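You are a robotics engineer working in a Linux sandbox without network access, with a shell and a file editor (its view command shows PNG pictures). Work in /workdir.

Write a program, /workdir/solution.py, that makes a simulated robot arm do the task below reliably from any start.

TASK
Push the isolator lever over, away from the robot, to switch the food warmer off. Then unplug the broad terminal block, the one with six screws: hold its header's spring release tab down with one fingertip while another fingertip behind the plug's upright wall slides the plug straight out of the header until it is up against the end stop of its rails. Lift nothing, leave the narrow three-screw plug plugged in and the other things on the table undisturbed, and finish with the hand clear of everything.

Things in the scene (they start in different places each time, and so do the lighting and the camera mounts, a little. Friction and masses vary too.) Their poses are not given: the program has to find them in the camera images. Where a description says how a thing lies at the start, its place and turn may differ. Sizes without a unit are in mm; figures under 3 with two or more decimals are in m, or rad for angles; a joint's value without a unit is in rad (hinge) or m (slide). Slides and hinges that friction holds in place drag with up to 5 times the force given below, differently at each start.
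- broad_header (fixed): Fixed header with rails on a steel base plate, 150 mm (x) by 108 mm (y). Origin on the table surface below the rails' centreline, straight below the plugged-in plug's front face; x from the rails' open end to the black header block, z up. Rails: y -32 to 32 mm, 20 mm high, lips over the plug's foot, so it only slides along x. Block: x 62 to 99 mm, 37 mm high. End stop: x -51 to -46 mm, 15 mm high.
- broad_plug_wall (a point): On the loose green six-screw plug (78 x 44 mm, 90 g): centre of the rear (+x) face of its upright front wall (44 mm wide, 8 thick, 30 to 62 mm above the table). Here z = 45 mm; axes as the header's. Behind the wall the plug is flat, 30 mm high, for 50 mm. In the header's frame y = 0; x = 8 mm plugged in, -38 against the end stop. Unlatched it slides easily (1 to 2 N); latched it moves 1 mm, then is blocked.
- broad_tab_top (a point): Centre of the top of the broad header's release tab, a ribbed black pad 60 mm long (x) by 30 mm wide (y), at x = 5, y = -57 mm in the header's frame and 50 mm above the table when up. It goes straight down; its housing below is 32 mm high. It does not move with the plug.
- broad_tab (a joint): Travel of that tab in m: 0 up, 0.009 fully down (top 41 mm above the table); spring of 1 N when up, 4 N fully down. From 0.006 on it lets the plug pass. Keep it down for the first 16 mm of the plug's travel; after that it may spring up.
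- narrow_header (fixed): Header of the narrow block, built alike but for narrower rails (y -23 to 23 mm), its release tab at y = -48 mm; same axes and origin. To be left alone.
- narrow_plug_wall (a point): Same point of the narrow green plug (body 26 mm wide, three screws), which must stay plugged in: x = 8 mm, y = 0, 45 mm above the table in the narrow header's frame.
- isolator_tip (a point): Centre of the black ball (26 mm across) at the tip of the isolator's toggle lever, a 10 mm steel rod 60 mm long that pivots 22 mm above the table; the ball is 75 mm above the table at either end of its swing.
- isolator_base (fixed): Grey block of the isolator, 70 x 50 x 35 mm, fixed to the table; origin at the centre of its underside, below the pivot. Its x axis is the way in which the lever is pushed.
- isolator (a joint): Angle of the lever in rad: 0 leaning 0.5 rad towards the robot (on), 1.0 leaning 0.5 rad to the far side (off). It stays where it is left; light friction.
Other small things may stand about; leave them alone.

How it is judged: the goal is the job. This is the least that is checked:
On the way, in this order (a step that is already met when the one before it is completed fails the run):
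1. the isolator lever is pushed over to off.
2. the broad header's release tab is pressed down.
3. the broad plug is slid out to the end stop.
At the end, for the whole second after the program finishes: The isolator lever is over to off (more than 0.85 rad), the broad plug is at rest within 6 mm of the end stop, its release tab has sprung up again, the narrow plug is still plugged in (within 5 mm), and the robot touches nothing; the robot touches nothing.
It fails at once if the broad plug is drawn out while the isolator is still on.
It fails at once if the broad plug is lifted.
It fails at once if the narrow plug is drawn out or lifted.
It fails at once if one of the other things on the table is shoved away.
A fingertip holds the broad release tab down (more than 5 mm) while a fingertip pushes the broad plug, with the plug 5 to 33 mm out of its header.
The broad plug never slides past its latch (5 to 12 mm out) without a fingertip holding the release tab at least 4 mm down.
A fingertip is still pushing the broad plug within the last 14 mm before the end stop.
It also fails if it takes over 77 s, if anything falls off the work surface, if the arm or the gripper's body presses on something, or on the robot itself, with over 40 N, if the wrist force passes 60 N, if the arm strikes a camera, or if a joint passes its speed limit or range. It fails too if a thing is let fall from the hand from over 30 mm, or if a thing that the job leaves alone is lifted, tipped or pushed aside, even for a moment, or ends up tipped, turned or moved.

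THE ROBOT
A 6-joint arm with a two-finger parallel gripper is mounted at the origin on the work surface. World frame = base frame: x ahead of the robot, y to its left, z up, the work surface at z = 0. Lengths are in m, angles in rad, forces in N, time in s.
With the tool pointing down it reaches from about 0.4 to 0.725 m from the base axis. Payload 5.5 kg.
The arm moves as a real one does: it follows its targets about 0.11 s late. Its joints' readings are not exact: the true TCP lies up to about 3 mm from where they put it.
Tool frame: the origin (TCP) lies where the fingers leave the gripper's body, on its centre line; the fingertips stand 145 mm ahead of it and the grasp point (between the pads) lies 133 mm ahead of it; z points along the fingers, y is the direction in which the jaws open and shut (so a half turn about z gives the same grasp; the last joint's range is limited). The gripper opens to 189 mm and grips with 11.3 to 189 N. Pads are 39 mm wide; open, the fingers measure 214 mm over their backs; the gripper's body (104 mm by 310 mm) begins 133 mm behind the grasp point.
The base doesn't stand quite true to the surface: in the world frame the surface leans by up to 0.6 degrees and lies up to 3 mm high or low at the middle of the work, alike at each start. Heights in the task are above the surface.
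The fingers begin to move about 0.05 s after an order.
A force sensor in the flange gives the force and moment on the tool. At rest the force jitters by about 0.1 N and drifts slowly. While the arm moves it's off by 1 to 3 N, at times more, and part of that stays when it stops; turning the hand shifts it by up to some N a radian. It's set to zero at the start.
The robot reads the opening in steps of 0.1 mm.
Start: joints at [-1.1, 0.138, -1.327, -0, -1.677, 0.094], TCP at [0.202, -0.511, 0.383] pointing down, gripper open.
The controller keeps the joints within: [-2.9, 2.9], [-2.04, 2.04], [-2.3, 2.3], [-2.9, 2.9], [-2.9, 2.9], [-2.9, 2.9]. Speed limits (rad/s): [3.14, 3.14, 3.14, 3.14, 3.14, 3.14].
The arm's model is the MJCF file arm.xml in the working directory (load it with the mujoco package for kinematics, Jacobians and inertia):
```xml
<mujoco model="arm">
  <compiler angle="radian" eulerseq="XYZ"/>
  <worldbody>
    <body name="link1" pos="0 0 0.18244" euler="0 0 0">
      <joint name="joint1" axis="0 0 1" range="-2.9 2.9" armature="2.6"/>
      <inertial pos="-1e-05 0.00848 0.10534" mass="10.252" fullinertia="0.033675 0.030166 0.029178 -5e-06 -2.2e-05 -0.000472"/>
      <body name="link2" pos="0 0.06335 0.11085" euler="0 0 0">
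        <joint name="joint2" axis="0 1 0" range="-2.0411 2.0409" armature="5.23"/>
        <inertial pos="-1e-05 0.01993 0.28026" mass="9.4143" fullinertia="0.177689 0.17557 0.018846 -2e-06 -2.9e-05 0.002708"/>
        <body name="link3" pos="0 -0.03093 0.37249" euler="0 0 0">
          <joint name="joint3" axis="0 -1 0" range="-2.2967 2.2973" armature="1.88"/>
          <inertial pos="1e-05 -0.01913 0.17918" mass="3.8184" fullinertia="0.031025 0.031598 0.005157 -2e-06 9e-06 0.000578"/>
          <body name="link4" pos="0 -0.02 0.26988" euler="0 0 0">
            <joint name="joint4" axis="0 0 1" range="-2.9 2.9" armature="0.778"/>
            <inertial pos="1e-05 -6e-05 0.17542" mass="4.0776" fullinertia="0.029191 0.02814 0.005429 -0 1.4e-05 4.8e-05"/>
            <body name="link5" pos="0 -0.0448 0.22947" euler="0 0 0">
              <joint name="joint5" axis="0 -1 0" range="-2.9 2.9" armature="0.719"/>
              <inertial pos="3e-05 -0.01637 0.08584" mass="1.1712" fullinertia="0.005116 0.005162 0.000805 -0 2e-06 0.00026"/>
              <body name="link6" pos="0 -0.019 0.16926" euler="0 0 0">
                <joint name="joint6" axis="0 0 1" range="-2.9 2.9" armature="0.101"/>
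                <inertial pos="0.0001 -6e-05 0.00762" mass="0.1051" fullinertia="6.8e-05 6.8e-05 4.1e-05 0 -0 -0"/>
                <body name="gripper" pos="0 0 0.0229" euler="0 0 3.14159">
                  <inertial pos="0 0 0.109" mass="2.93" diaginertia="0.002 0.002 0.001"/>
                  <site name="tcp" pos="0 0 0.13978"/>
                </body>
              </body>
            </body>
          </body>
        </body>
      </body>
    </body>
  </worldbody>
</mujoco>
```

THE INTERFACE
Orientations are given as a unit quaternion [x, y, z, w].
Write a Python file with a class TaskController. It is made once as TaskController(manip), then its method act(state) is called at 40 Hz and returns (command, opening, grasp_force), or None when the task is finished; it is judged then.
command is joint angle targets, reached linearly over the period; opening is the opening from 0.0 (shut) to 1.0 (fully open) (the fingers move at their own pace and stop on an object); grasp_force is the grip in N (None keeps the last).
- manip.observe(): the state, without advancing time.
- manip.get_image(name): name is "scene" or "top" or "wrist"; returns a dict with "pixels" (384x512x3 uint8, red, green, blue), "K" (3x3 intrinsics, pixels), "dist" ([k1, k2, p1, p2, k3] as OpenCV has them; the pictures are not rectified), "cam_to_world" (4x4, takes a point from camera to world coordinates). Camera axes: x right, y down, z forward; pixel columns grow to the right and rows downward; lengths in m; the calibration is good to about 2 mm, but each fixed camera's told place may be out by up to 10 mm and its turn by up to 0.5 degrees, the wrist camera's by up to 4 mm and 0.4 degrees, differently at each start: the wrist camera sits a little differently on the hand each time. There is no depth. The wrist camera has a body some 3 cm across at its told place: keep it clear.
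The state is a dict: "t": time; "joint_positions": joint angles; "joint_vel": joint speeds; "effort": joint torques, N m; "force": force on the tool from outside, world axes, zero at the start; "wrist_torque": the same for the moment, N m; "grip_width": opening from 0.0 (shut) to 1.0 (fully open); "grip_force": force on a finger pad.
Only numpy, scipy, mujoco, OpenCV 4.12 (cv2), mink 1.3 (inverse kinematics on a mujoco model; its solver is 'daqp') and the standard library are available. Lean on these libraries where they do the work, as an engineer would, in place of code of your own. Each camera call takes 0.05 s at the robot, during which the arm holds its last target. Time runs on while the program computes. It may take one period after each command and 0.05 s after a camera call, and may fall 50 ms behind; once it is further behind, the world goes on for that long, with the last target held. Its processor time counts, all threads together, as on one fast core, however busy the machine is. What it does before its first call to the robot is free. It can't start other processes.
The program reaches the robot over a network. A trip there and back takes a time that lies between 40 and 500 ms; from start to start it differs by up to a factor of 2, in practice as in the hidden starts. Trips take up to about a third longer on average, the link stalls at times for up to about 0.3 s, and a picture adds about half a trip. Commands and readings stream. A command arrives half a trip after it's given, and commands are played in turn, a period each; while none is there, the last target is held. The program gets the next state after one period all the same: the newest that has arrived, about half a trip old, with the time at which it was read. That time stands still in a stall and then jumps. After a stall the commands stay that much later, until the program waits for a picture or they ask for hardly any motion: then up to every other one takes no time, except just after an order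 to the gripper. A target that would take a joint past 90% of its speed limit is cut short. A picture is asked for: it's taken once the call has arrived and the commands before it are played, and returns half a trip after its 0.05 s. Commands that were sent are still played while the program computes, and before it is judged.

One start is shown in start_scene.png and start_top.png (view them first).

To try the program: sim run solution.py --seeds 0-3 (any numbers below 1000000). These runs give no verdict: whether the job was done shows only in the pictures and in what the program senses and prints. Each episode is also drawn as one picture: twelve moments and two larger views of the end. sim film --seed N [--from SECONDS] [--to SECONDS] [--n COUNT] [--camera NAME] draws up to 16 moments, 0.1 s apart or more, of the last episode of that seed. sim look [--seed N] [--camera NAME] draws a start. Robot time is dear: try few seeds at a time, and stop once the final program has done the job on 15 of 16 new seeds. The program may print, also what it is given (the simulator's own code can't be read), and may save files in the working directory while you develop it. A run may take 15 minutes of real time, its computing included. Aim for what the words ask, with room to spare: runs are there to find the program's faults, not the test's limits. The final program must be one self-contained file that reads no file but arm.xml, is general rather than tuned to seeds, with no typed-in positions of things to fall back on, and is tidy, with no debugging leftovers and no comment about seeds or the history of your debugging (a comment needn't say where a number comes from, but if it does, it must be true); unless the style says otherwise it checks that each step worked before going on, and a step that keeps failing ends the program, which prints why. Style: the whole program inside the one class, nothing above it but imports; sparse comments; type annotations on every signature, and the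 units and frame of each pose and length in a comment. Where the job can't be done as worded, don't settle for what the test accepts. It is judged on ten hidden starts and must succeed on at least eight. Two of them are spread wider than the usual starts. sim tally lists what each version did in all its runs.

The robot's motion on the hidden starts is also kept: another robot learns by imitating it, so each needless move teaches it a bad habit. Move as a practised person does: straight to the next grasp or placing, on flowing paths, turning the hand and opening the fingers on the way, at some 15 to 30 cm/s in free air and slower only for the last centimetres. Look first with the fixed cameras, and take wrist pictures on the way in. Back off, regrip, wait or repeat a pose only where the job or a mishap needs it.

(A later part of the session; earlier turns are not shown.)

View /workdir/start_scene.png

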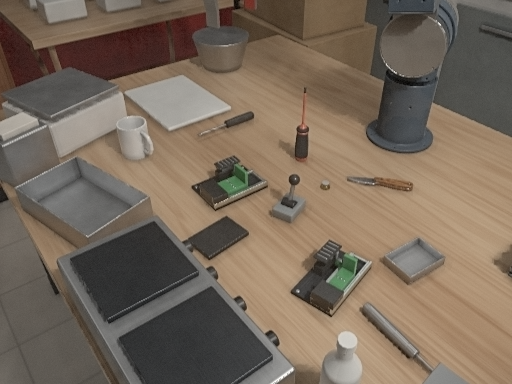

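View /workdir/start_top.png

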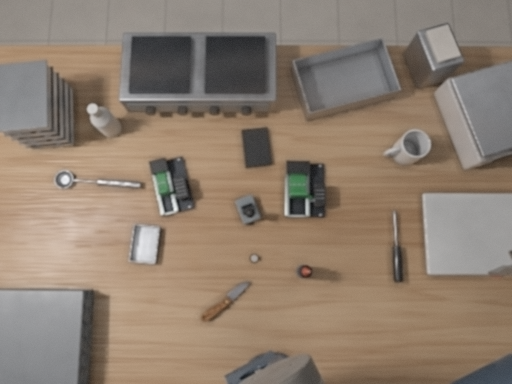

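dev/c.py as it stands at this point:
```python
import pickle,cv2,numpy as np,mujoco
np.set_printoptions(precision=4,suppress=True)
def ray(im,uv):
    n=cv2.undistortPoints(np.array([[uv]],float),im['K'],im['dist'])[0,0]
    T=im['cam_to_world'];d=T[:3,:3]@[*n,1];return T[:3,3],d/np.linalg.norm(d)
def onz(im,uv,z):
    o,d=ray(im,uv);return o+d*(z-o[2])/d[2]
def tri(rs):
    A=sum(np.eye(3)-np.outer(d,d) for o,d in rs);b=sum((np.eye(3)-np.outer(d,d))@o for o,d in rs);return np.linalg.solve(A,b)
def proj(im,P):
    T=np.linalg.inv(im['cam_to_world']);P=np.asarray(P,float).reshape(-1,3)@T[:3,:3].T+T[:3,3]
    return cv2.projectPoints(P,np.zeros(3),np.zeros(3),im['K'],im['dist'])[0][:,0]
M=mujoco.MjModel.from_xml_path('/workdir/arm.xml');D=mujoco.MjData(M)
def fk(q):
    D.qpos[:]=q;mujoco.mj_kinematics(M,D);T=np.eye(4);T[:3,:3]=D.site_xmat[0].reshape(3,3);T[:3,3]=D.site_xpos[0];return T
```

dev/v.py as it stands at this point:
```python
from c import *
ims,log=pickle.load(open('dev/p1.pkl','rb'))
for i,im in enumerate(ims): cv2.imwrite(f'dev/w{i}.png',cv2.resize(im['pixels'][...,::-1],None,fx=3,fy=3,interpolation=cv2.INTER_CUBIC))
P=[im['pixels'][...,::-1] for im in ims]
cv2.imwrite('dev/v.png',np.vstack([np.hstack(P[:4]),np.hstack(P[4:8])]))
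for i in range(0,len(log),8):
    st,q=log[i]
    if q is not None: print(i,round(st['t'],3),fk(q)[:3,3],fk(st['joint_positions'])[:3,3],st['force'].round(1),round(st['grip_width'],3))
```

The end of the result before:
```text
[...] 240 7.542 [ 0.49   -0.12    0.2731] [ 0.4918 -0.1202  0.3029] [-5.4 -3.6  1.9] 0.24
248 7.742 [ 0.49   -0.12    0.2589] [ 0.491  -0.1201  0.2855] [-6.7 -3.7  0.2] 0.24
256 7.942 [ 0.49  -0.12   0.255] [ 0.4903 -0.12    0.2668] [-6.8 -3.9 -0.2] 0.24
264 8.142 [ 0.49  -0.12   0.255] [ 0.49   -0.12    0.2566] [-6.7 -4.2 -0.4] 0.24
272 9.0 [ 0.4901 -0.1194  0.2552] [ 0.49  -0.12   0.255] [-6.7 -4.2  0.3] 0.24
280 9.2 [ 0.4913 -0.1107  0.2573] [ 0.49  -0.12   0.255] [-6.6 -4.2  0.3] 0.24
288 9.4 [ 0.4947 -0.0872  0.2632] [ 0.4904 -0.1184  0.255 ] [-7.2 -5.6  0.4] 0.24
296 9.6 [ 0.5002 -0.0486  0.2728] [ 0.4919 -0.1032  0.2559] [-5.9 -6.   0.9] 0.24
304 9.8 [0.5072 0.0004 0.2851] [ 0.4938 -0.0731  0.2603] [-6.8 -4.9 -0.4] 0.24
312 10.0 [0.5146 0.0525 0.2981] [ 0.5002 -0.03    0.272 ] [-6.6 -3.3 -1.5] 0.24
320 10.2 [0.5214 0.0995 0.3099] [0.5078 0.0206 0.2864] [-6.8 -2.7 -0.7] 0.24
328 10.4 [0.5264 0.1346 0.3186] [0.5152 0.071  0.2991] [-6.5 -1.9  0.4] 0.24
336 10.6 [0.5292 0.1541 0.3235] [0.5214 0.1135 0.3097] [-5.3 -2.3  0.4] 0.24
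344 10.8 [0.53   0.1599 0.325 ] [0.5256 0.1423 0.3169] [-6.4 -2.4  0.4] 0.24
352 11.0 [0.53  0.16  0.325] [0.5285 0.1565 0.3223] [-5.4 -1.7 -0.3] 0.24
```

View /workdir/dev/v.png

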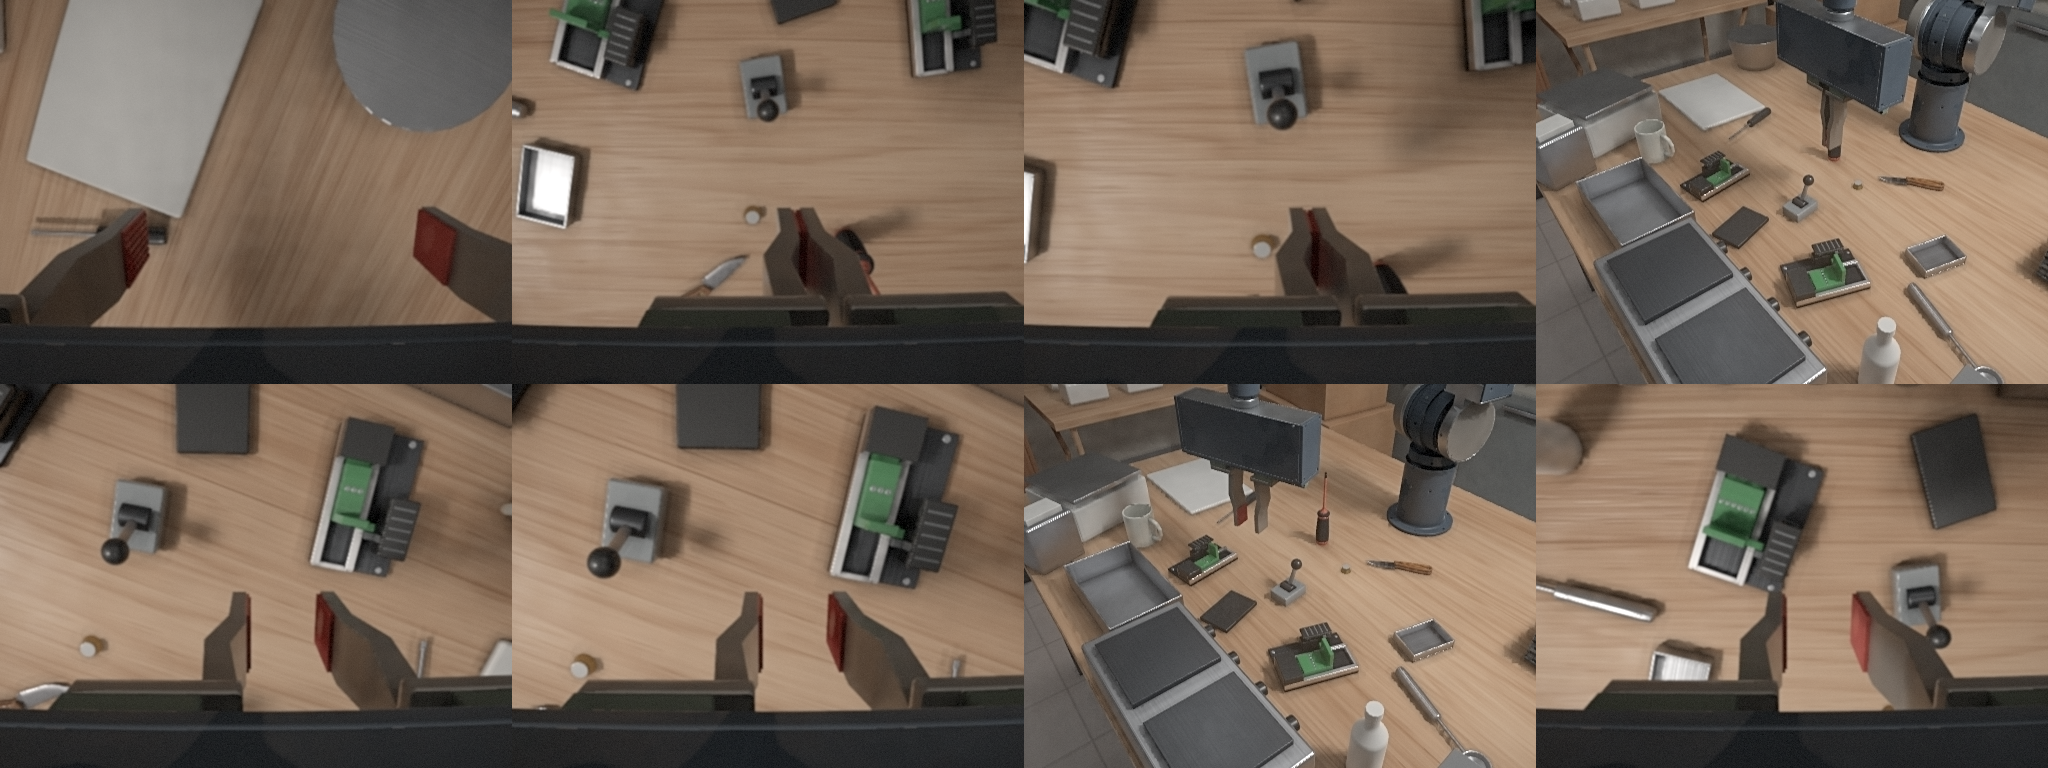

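```bash
cd /workdir; cat > dev/v.py <<'E'
from c import *
ims,log=pickle.load(open('dev/p1.pkl','rb'))
def cr(i,x,y,w,h,f): return cv2.resize(cv2.convertScaleAbs(ims[i]['pixels'][y:y+h,x:x+w,::-1],alpha=1.4),None,fx=f,fy=f,interpolation=cv2.INTER_CUBIC)
cv2.imwrite('dev/v.png',np.vstack([np.hstack([cr(7,140,40,160,180,5),cr(5,300,20,160,190,5)[:900]]),np.hstack([cr(2,200,30,100,100,8),cr(5,220,190,200,100,4).repeat(2,0)])]))
E
python dev/v.py
```

View /workdir/dev/v.png

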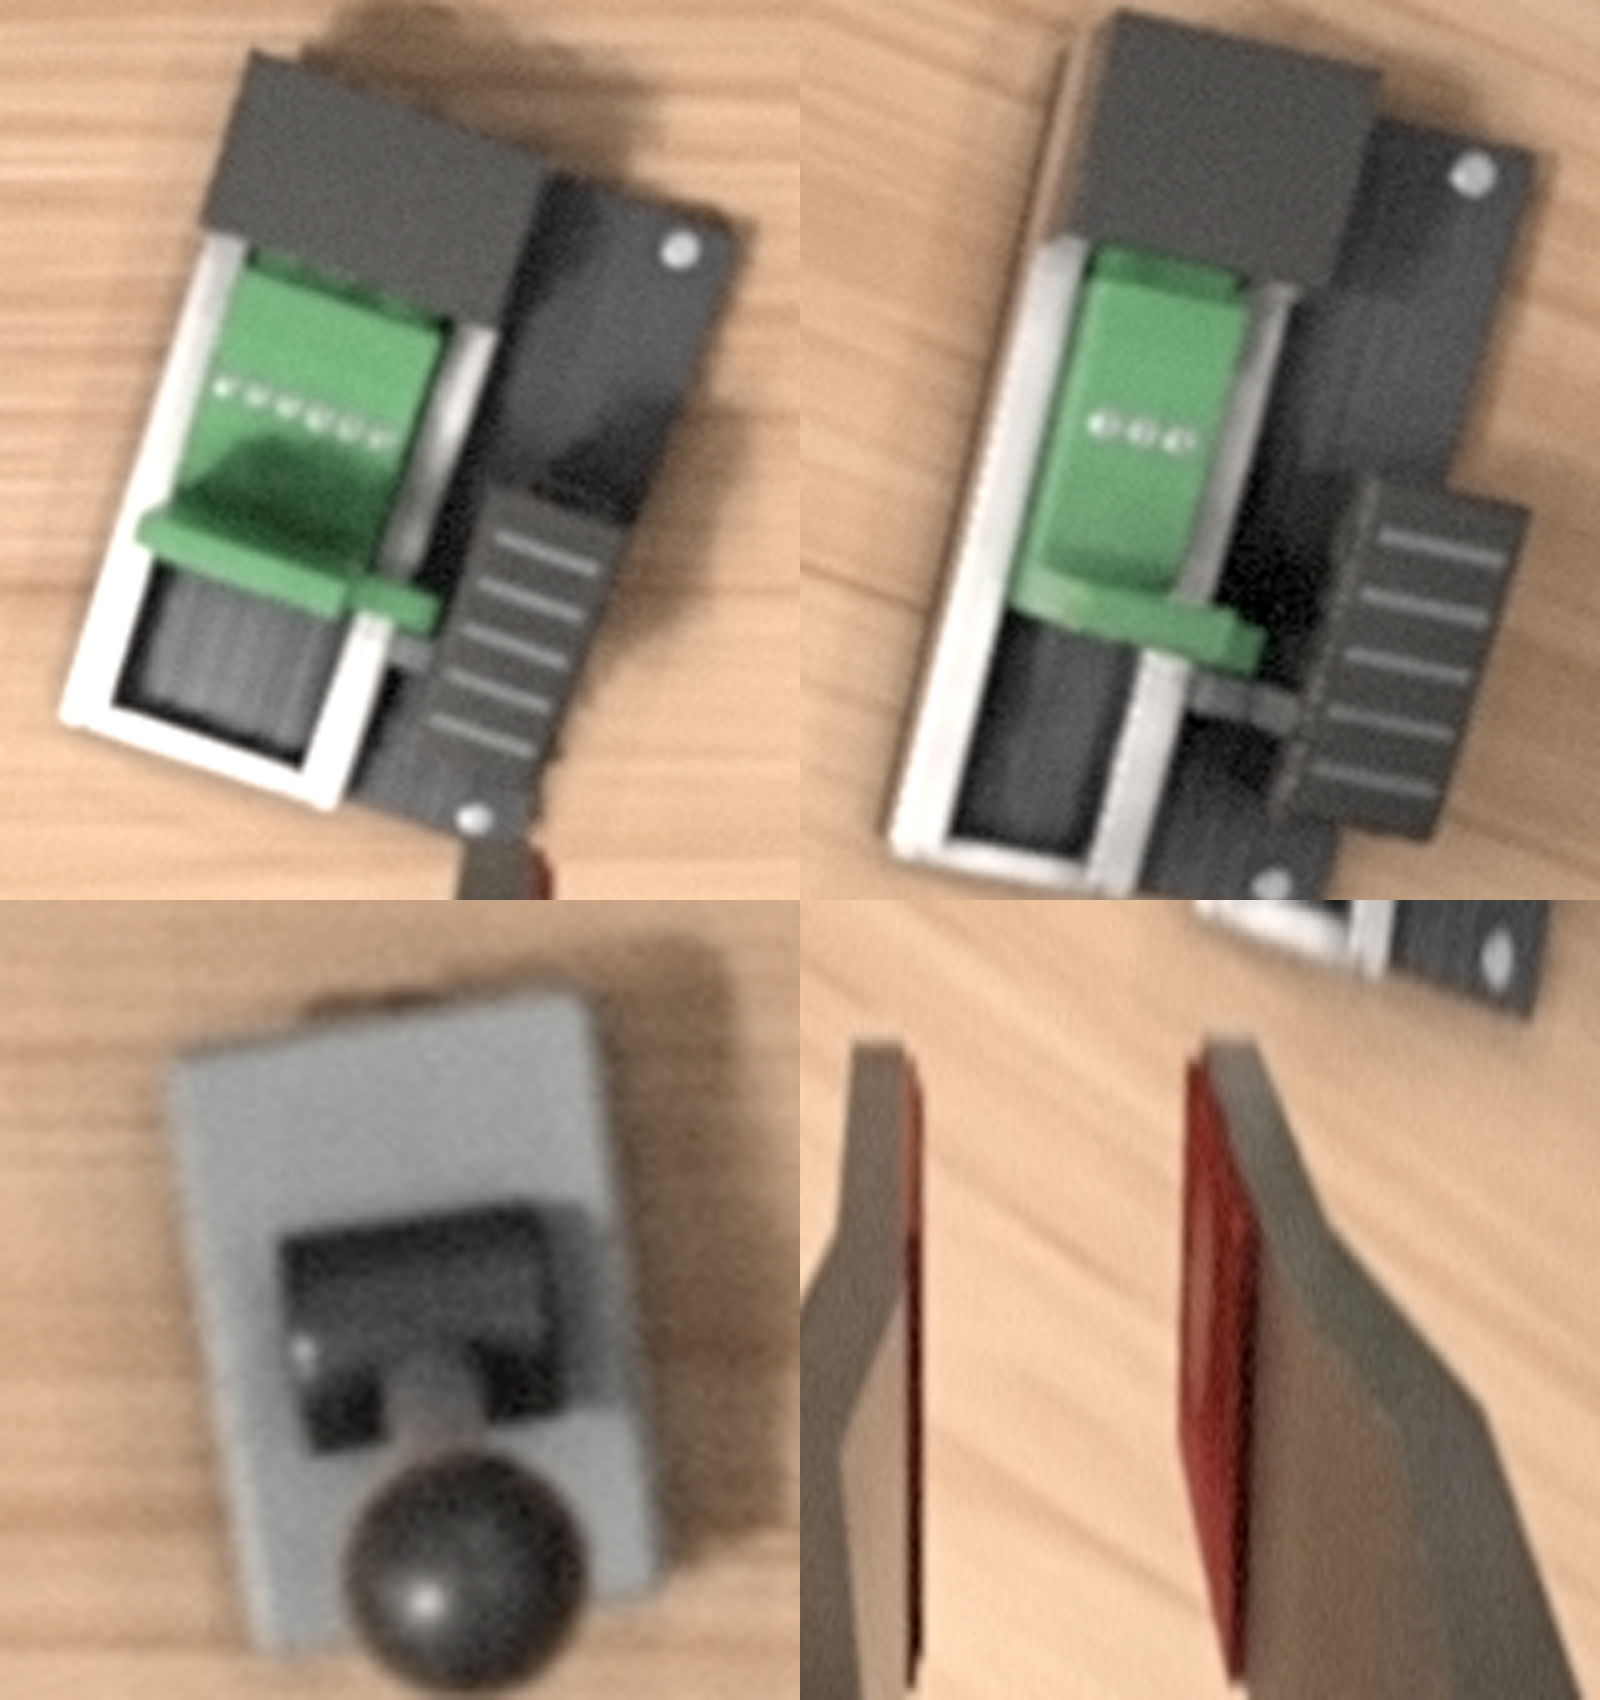

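```bash
cd /workdir; cat > dev/probe0.py <<'E'
import numpy as np, pickle, uuid
class TaskController:
    def __init__(s, m):
        d={n:m.get_image(n) for n in ("scene","top","wrist")}
        d['st']=m.observe();k=uuid.uuid4().hex[:4];print(k,d['st']['t'])
        pickle.dump(d,open(f'/workdir/dev/p0_{k}.pkl','wb'))
    def act(s, st):
        return None
E
sim run dev/probe0.py --seeds 2-9 | grep -v peaks
cat > dev/v.py <<'E'
from c import *
import glob
A=[];B=[]
for f in sorted(glob.glob('dev/p0_*.pkl')):
    d=pickle.load(open(f,'rb'))
    A.append(cv2.resize(d['top']['pixels'][100:300,120:380,::-1],None,fx=1.5,fy=1.5))
    w=d['wrist']['pixels'][...,::-1]
    B.append(cv2.resize(np.hstack([w[195:300,100:165],w[195:300,400:465]]),None,fx=3,fy=3,interpolation=cv2.INTER_CUBIC))
cv2.imwrite('dev/v.png',np.vstack([np.hstack(A[:5]),np.hstack(A[5:]),np.hstack(B[:5]),np.hstack(B[5:])]))
E
python dev/v.py
```

View /workdir/dev/v.png

```text
seed 2: ran (2.29 s)
  printed:
    45cb 0.9
seed 3: ran (2.18 s)
  printed:
    4ff5 0.8
seed 4: ran (2.39 s)
  printed:
    ff0b 0.9917
seed 5: ran (2.27 s)
  printed:
    ddd0 0.875
seed 6: ran (2.16 s)
  printed:
    282f 0.7833
seed 7: ran (2.02 s)
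  printed:
    24f5 0.6583
seed 8: ran (2.19 s)
  printed:
    7893 0.8083
seed 9: ran (2.36 s)
  printed:
    0e5c 0.9583
8 run
```

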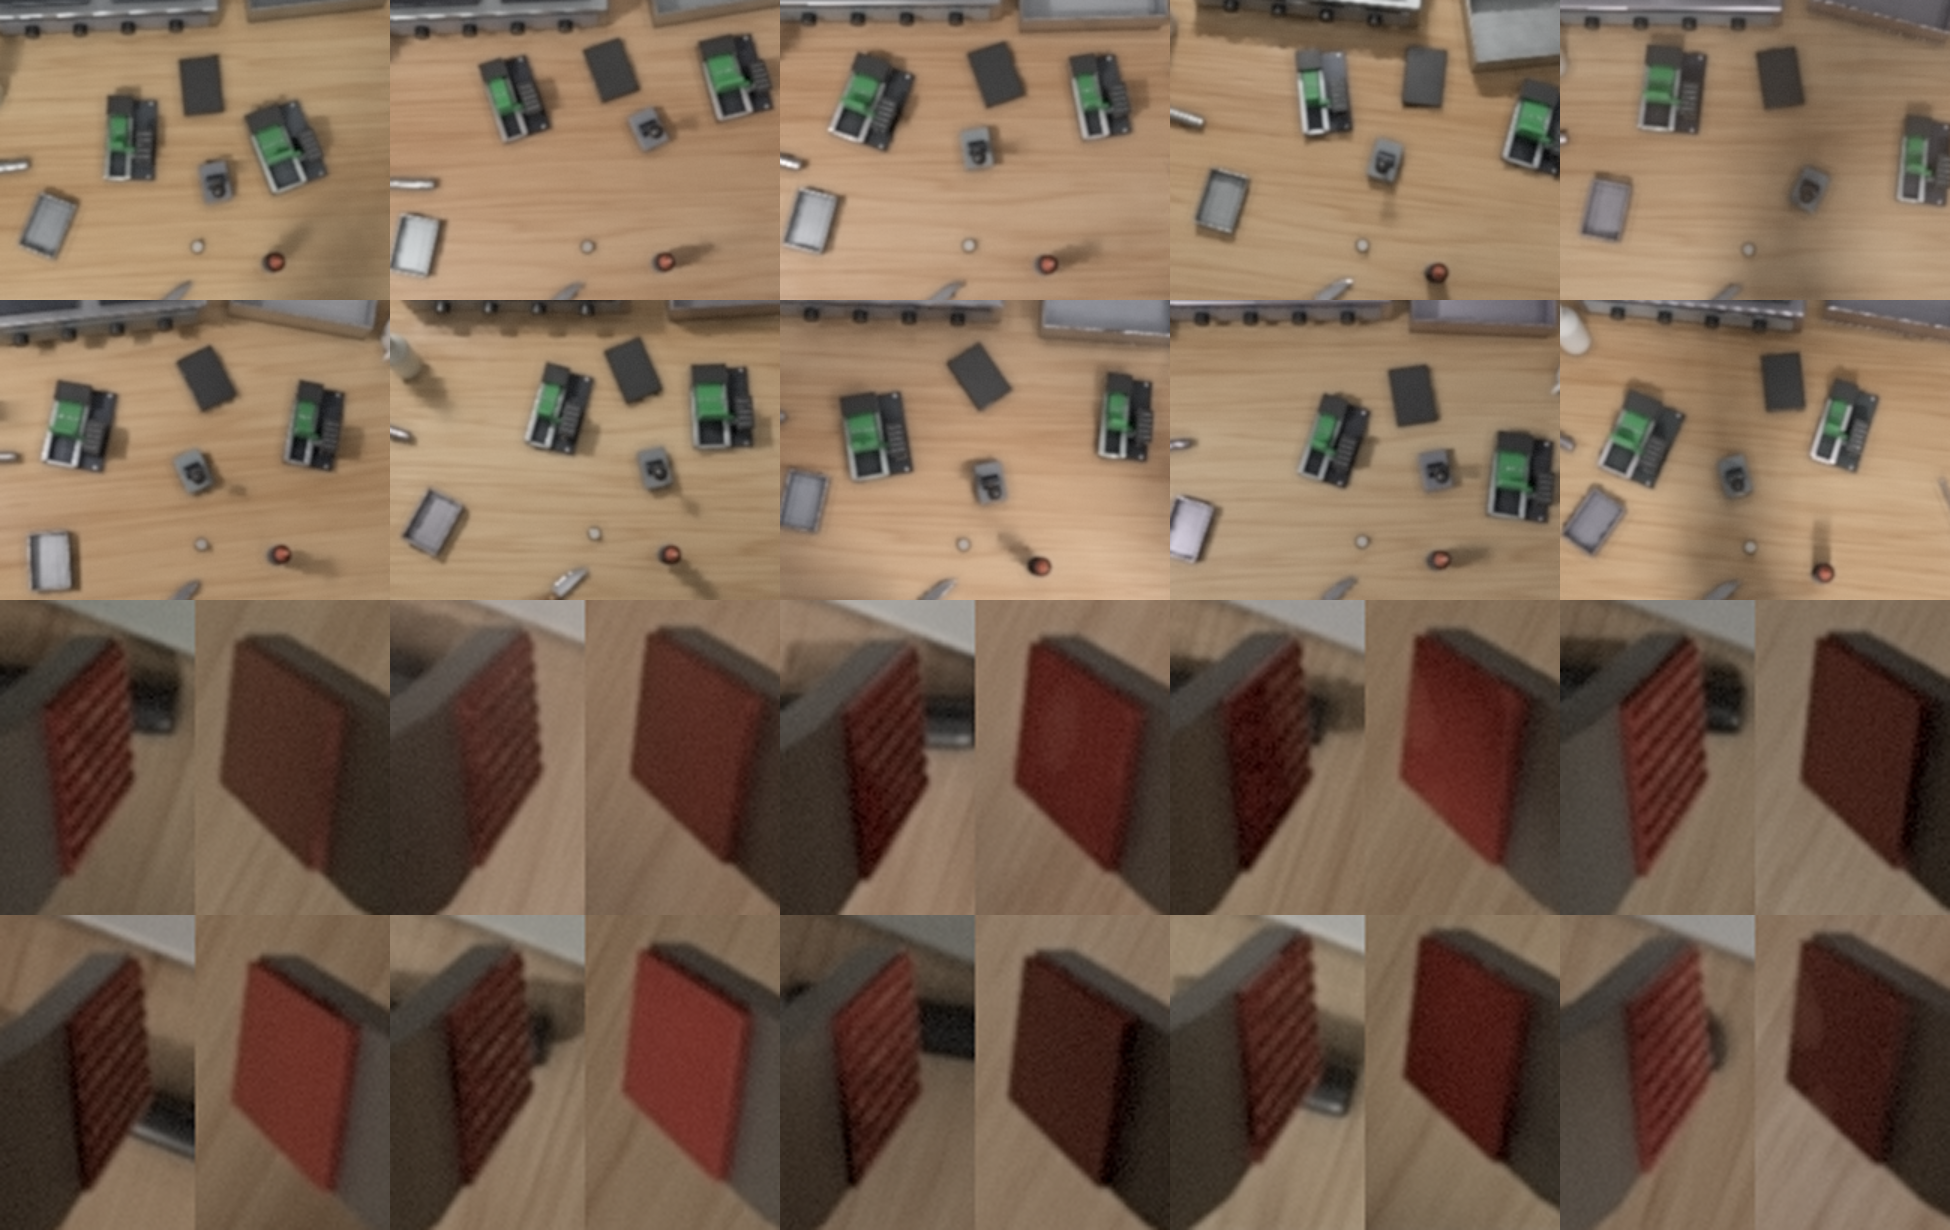

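```bash
cd /workdir; cat > dev/vis.py <<'E'
import itertools
import cv2
import numpy as np
from scipy.optimize import least_squares
from scipy.spatial.transform import Rotation


class Vision:
    WOOD, GREEN, DARK, GREY, METAL = range(5)

    def header_model(self, half_width: float, plug_shift: float = 0.0) -> np.ndarray:
        w, s = half_width * 1000, plug_shift * 1000
        return self.boxes([
            (-51, 99, -w - 54, w + 10, 4, self.METAL),
            (-51, 62, w + 0.5, w + 10, 20, self.METAL),
            (-51, 62, -w - 10, -w - 0.5, 20, self.METAL),
            (-51, -46, -w, w, 15, self.METAL),
            (62, 99, -w - 10, w + 10, 37, self.DARK),
            (-25, 35, -w - 50, -w - 20, 50, self.DARK),
            (s + 8, s + 58, -w, w, 30, self.GREEN),
            (s, s + 8, -w, w, 62, self.GREEN)])

    def isolator_model(self) -> np.ndarray:
        return self.boxes([
            (-35, 35, -25, 25, 35, self.GREY),
            (-14, 14, -16, 16, 38, self.DARK),
            (-40, -18, -11, 11, 75, self.DARK)])

    @staticmethod
    def boxes(rows: list) -> np.ndarray:
        return np.array(rows, float) * [1e-3, 1e-3, 1e-3, 1e-3, 1e-3, 1]

    @staticmethod
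    def place(pose: np.ndarray, points: np.ndarray) -> np.ndarray:
        pose = np.asarray(pose)[..., None, :]
        x, y, z = np.atleast_2d(points).T
        c, s = np.cos(pose[..., 3]), np.sin(pose[..., 3])
        return pose[..., :3] + np.stack([c * x - s * y, s * x + c * y, z + 0 * c], -1)

    @staticmethod
    def project(image: dict, points: np.ndarray) -> np.ndarray:
        cam, K = image["cam_to_world"], image["K"]
        local = (points - cam[:3, 3]) @ cam[:3, :3]
        xy = local[..., :2] / local[..., 2:]
        r2 = np.minimum((xy ** 2).sum(-1, keepdims=True), 2.0)
        k1, k2 = image["dist"][:2]
        return xy * (1 + r2 * (k1 + k2 * r2)) * K[[0, 1], [0, 1]] + K[:2, 2]

    @staticmethod
    def sample(layer: np.ndarray, uv: np.ndarray) -> np.ndarray:
        return cv2.remap(layer, uv.astype(np.float32), None, cv2.INTER_LINEAR)

    def visible(self, image: dict, model: np.ndarray, pose: np.ndarray, points: np.ndarray) -> np.ndarray:
        eye = Rotation.from_euler("z", -pose[3]).apply(image["cam_to_world"][:3, 3] - pose[:3])
        ray = (eye - points)[:, None] + 1e-12
        low = np.c_[model[:, [0, 2]], np.zeros(len(model))]
        a, b = (low - points[:, None]) / ray, (model[:, [1, 3, 4]] - points[:, None]) / ray
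        enter, leave = np.minimum(a, b).max(-1), np.maximum(a, b).min(-1)
        return ~((enter < leave) & (leave > 1e-3)).any(1)

    def materials(self, image: dict) -> list:
        rgb = cv2.GaussianBlur(image["pixels"].astype(np.float32), (0, 0), 0.7)
        r, g, b = cv2.split(rgb)
        total = r + g + b + 10
        warmth = (r - b) / total
        wood = np.clip((warmth / np.percentile(warmth[::4, ::4], 75) - 0.4) / 0.35, 0, 1).astype(np.float32)
        green = np.clip(((g - np.maximum(r, b)) / total - 0.03) / 0.06, 0, 1)
        light = cv2.blur(total * wood, (61, 61)) / (cv2.blur(wood, (61, 61)) + 1e-3)
        neutral = (1 - wood) * (1 - green)
        dark = np.clip((0.65 - total / (light + 1)) / 0.2, 0, 1)
        return [wood, green, neutral * dark, neutral * (1 - dark), neutral]

    def match(self, image: dict, layers: list, model: np.ndarray, poses: np.ndarray, step: float) -> tuple:
        x, y = np.meshgrid(np.arange(model[0, 0] - 0.012 + step / 2, model[0, 1] + 0.012, step),
                           np.arange(model[0, 2] - 0.012 + step / 2, model[0, 3] + 0.012, step))
        points, kind = np.c_[x.ravel(), y.ravel(), np.zeros(x.size)], np.full(x.size, self.WOOD)
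        for x0, x1, y0, y1, top, material in model:
            inside = ((x > x0) & (x < x1) & (y > y0) & (y < y1)).ravel()
            points[inside, 2], kind[inside] = top, material
        seen = self.visible(image, model, poses.mean(0), points)
        scores = [self.sample(layers[k], self.project(image, self.place(poses, points[seen & (kind == k)]))).mean(1)
                  for k in np.unique(kind[seen])]
        score = np.mean(scores, 0)
        return poses[score.argmax()], float(score.max())

    @staticmethod
    def around(pose: np.ndarray, reach: float, turn: float, count: int, turns: int) -> np.ndarray:
        shifts = np.linspace(-reach, reach, count)
        return pose + np.array(list(itertools.product(shifts, shifts, [0], np.linspace(-turn, turn, turns))))

    def settle(self, image: dict, layers: list, model: np.ndarray, pose: np.ndarray, reach: float, turn: float) -> tuple:
        pose, _ = self.match(image, layers, model, self.around(pose, reach, turn, 7, 9), 0.008)
        return self.match(image, layers, model, self.around(pose, reach / 4, turn / 4, 5, 7), 0.005)

    def on_plane(self, image: dict, uv: np.ndarray, height: float) -> np.ndarray:
        xy = cv2.undistortPoints(np.asarray(uv, float).reshape(-1, 1, 2), image["K"], image["dist"])[:, 0]
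        cam = image["cam_to_world"]
        rays = np.c_[xy, np.ones(len(xy))] @ cam[:3, :3].T
        return cam[:3, 3] + rays * (height - cam[2, 3]) / rays[:, 2:]

    def survey(self, image: dict) -> tuple:
        layers = self.materials(image)
        _, _, stats, centres = cv2.connectedComponentsWithStats((layers[self.GREEN] > 0.5).astype(np.uint8))
        order = np.argsort(-stats[1:, cv2.CC_STAT_AREA])[:4] + 1
        found = []
        for k in order[stats[order, cv2.CC_STAT_AREA] > 50]:
            x, y, _ = self.on_plane(image, centres[k], 0.035)[0]
            yaws = np.linspace(-1.5, 1.5, 31)
            poses = np.c_[x - 0.028 * np.cos(yaws), y - 0.028 * np.sin(yaws), 0 * yaws, yaws]
            fits = []
            for model in (self.header_model(0.022), self.header_model(0.013)):
                pose, _ = self.match(image, layers, model, poses, 0.008)
                fits.append(self.settle(image, layers, model, pose, 0.008, 0.16))
            found.append(fits)
        rows, cols = np.nonzero(layers[self.DARK][::3, ::3] > 0.5)
        spots = self.on_plane(image, 3.0 * np.c_[cols, rows], 0.038)[:, :2]
        spots = spots[(np.hypot(*spots.T) > 0.3) & (np.hypot(*spots.T) < 0.75)]
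        poses = np.array([[x, y, 0, yaw] for x, y in spots for yaw in (-0.8, -0.4, 0, 0.4, 0.8)])
        pose, _ = self.match(image, layers, self.isolator_model(), poses, 0.009)
        iso = self.settle(image, layers, self.isolator_model(), pose, 0.008, 0.4)
        self.dbg=(layers,poses,pose)
        return found, iso

    def fit_edges(self, image: dict, model: np.ndarray, pose: np.ndarray, use: slice = slice(None)) -> tuple:
        points, along = [], []
        for x0, x1, y0, y1, top, _ in model[use]:
            corners = np.array([[x0, y0, top], [x1, y0, top], [x1, y1, top], [x0, y1, top]])
            for a, b in zip(corners, np.roll(corners, -1, 0)):
                length = np.linalg.norm(b - a)
                for s in np.arange(0.003, length - 0.002, 0.002):
                    points.append(a + (b - a) * s / length)
                    along.append((b - a) / length)
        points, along = np.array(points), np.array(along)
        seen = self.visible(image, model, pose, points + np.cross(along, [0, 0, 0.002]))
        points, along = points[seen], along[seen]
        rgb = cv2.GaussianBlur(image["pixels"].astype(np.float32), (0, 0), 0.7)
        colour = rgb @ np.float32([[0.33, 1.2, -0.6], [0.33, 0, 1.2], [0.33, -1.2, -0.6]])
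        height = pose[2]
        for reach in (4.0, 2.5, 2.0):
            uv = self.project(image, self.place(pose, points))
            normal = (self.project(image, self.place(pose, points + 0.001 * along)) - uv)[:, ::-1] * [1, -1]
            normal /= np.linalg.norm(normal, axis=1, keepdims=True)
            steps = np.arange(-reach - 0.5, reach + 0.51, 0.25)
            profile = self.sample(colour, uv[:, None] + steps[:, None] * normal[:, None])
            slope = np.linalg.norm(profile[:, 4:] - profile[:, :-4], axis=2)
            peak = slope.argmax(1)
            good = (peak > 0) & (peak < slope.shape[1] - 1) & (slope.max(1) > 6)
            edge = uv + steps[2:-2][peak, None] * normal

            def misfit(p: np.ndarray) -> np.ndarray:
                off = ((self.project(image, self.place(p, points)) - edge) * normal).sum(1)
                return np.r_[off[good], (p[2] - height) / 0.004]

            fit = least_squares(misfit, pose, loss="cauchy", f_scale=0.5, x_scale=[1, 1, 1, 10], xtol=1e-5, max_nfev=15)
            pose = fit.x
        self.dbg=(self.project(image, self.place(pose, points)),edge,good)
        return pose, float((np.abs(fit.fun[:-1]) < 1).sum() / len(points))
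E
cat > dev/v.py <<'E'
from c import *
import glob,time
from vis import Vision
V=Vision()
for f in sorted(glob.glob('dev/p0_*.pkl')):
    d=pickle.load(open(f,'rb'));t=time.time()
    found,iso=V.survey(d['top']);t=time.time()-t
    L,poses,p=V.dbg
    far=poses[np.hypot(*(poses-p)[:,:2].T)>.04]
    print(f,round(t,2),len(poses),'iso',iso[0].round(3),round(iso[1],2),'2nd %.2f'%V.match(d['top'],L,V.isolator_model(),far,.009)[1],[(a[0].round(2),round(a[1],2),round(b[1],2)) for a,b in found])
    if f.endswith('p0_1.pkl'): F,I=found,iso
ims,log=pickle.load(open('dev/p1.pkl','rb'))
out=[]
for i,m,p,use in[(7,V.header_model(.022),F[0][0][0],slice(None)),(5,V.header_model(.013),F[1][1][0],slice(None)),(4,V.header_model(.013),F[1][1][0],slice(None)),(2,V.isolator_model(),I[0],slice(1)),(1,V.isolator_model(),I[0],slice(1)),(5,V.isolator_model(),I[0],slice(1))]:
    im=ims[i];t=time.time();p1,s=V.settle(im,V.materials(im),m,p,.02,.16);p2,q=V.fit_edges(im,m,p1,use);print(i,p,p1,round(s,2),p2,q,time.time()-t)
    uv,e,g=V.dbg;c=uv.mean(0).astype(int);x,y=max(c[0]-80,0),max(c[1]-95,0)
    a=cv2.resize(im['pixels'][y:y+190,x:x+160,::-1],(640,760),interpolation=cv2.INTER_CUBIC)
    for u,w,k in zip(uv,e,g):
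        cv2.circle(a,tuple(((u-[x,y]+.5)*4).astype(int)),1,(0,0,255),-1)
        if k:cv2.circle(a,tuple(((w-[x,y]+.5)*4).astype(int)),1,(255,255,0),-1)
    out.append(a)
cv2.imwrite('dev/v.png',np.vstack([np.hstack(out[:3]),np.hstack(out[3:])]))
E
OMP_NUM_THREADS=1 python dev/v.py
```

View /workdir/dev/v.png

```text
dev/p0_0.pkl 0.09 2480 iso [0.435 0.023 0.    0.133] 0.79 2nd 0.58 [(array([ 0.47, -0.09,  0.  ,  0.29]), 0.83, 0.77), (array([ 0.5 ,  0.2 ,  0.  , -0.23]), 0.74, 0.86)]
dev/p0_0e5c.pkl 0.08 1645 iso [ 0.548 -0.068  0.     0.467] 0.75 2nd 0.67 [(array([ 0.61, -0.22,  0.  ,  0.17]), 0.83, 0.76), (array([0.59, 0.19, 0.  , 0.02]), 0.7, 0.8)]
dev/p0_1.pkl 0.08 1710 iso [0.507 0.035 0.    0.167] 0.8 2nd 0.62 [(array([ 0.58,  0.25,  0.  , -0.3 ]), 0.79, 0.74), (array([ 0.57, -0.17,  0.  ,  0.12]), 0.71, 0.81)]
dev/p0_24f5.pkl 0.08 1135 iso [0.555 0.114 0.    0.2  ] 0.66 2nd 0.68 [(array([ 0.56, -0.22,  0.  , -0.23]), 0.75, 0.65), (array([0.57, 0.16, 0.  , 0.34]), 0.58, 0.68)]
dev/p0_282f.pkl 0.07 670 iso [ 0.437 -0.06   0.    -0.467] 0.71 2nd 0.60 [(array([0.59, 0.21, 0.  , 0.02]), 0.75, 0.7), (array([ 0.47, -0.24,  0.  ,  0.01]), 0.61, 0.75)]
dev/p0_45cb.pkl 0.08 1725 iso [0.47  0.048 0.    0.333] 0.78 2nd 0.65 [(array([ 0.56,  0.27,  0.  , -0.25]), 0.81, 0.77), (array([ 0.51, -0.16,  0.  , -0.3 ]), 0.75, 0.86)]
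dev/p0_4ff5.pkl 0.08 1790 iso [ 0.451 -0.063  0.     0.267] 0.8 2nd 0.64 [(array([ 0.54, -0.16,  0.  ,  0.03]), 0.87, 0.79), (array([ 0.54,  0.14,  0.  , -0.47]), 0.72, 0.82)]
dev/p0_7893.pkl 0.08 1755 iso [ 0.442 -0.002  0.     0.2  ] 0.81 2nd 0.66 [(array([0.49, 0.22, 0.  , 0.2 ]), 0.88, 0.8), (array([ 0.54, -0.21,  0.  , -0.41]), 0.73, 0.85)]
dev/p0_ddd0.pkl 0.08 2020 iso [ 0.454 -0.083  0.     0.267] 0.77 2nd 0.62 [(array([ 0.42, -0.21,  0.  , -0.19]), 0.86, 0.79), (array([ 0.5 ,  0.13,  0.  , -0.38]), 0.74, 0.87)]
dev/p0_ff0b.pkl 0.08 1405 iso [0.448 0.092 0.    0.367] 0.85 2nd 0.63 [(array([ 0.48,  0.29,  0.  , -0.24]), 0.78, 0.76), (array([ 0.54, -0.08,  0.  , -0.22]), 0.65, 0.79)]
7 [ 0.5779  0.247   0.     -0.3   ] [ 0.5646  0.2445  0.     -0.34  ] 0.72 [ 0.5639  0.2449  0.0048 -0.345 ] 0.7399328859060402 0.04201173782348633
5 [ 0.5744 -0.1667  0.      0.14  ] [ 0.5636 -0.1708  0.      0.1533] 0.77 [ 0.5621 -0.1716  0.0001  0.1524] 0.5409252669039146 0.0352785587310791
4 [ 0.5744 -0.1667  0.      0.14  ] [ 0.5636 -0.1708  0.      0.1533] 0.76 [ 0.5617 -0.1716  0.0004  0.1549] 0.6163194444444444 0.03417539596557617
2 [0.5065 0.0345 0.     0.1667] [0.4932 0.0304 0.     0.0467] 0.75 [ 0.494   0.0307 -0.0179  0.1424] 0.8585858585858586 0.01811838150024414
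1 [0.5065 0.0345 0.     0.1667] [0.4932 0.0304 0.     0.0867] 0.77 [ 0.493   0.0306 -0.0188  0.1484] 0.9 0.018453598022460938
5 [0.5065 0.0345 0.     0.1667] [0.4949 0.0304 0.     0.14  ] 0.78 [ 0.4899  0.0368 -0.0273  0.1356] 0.75 0.019367694854736328
```

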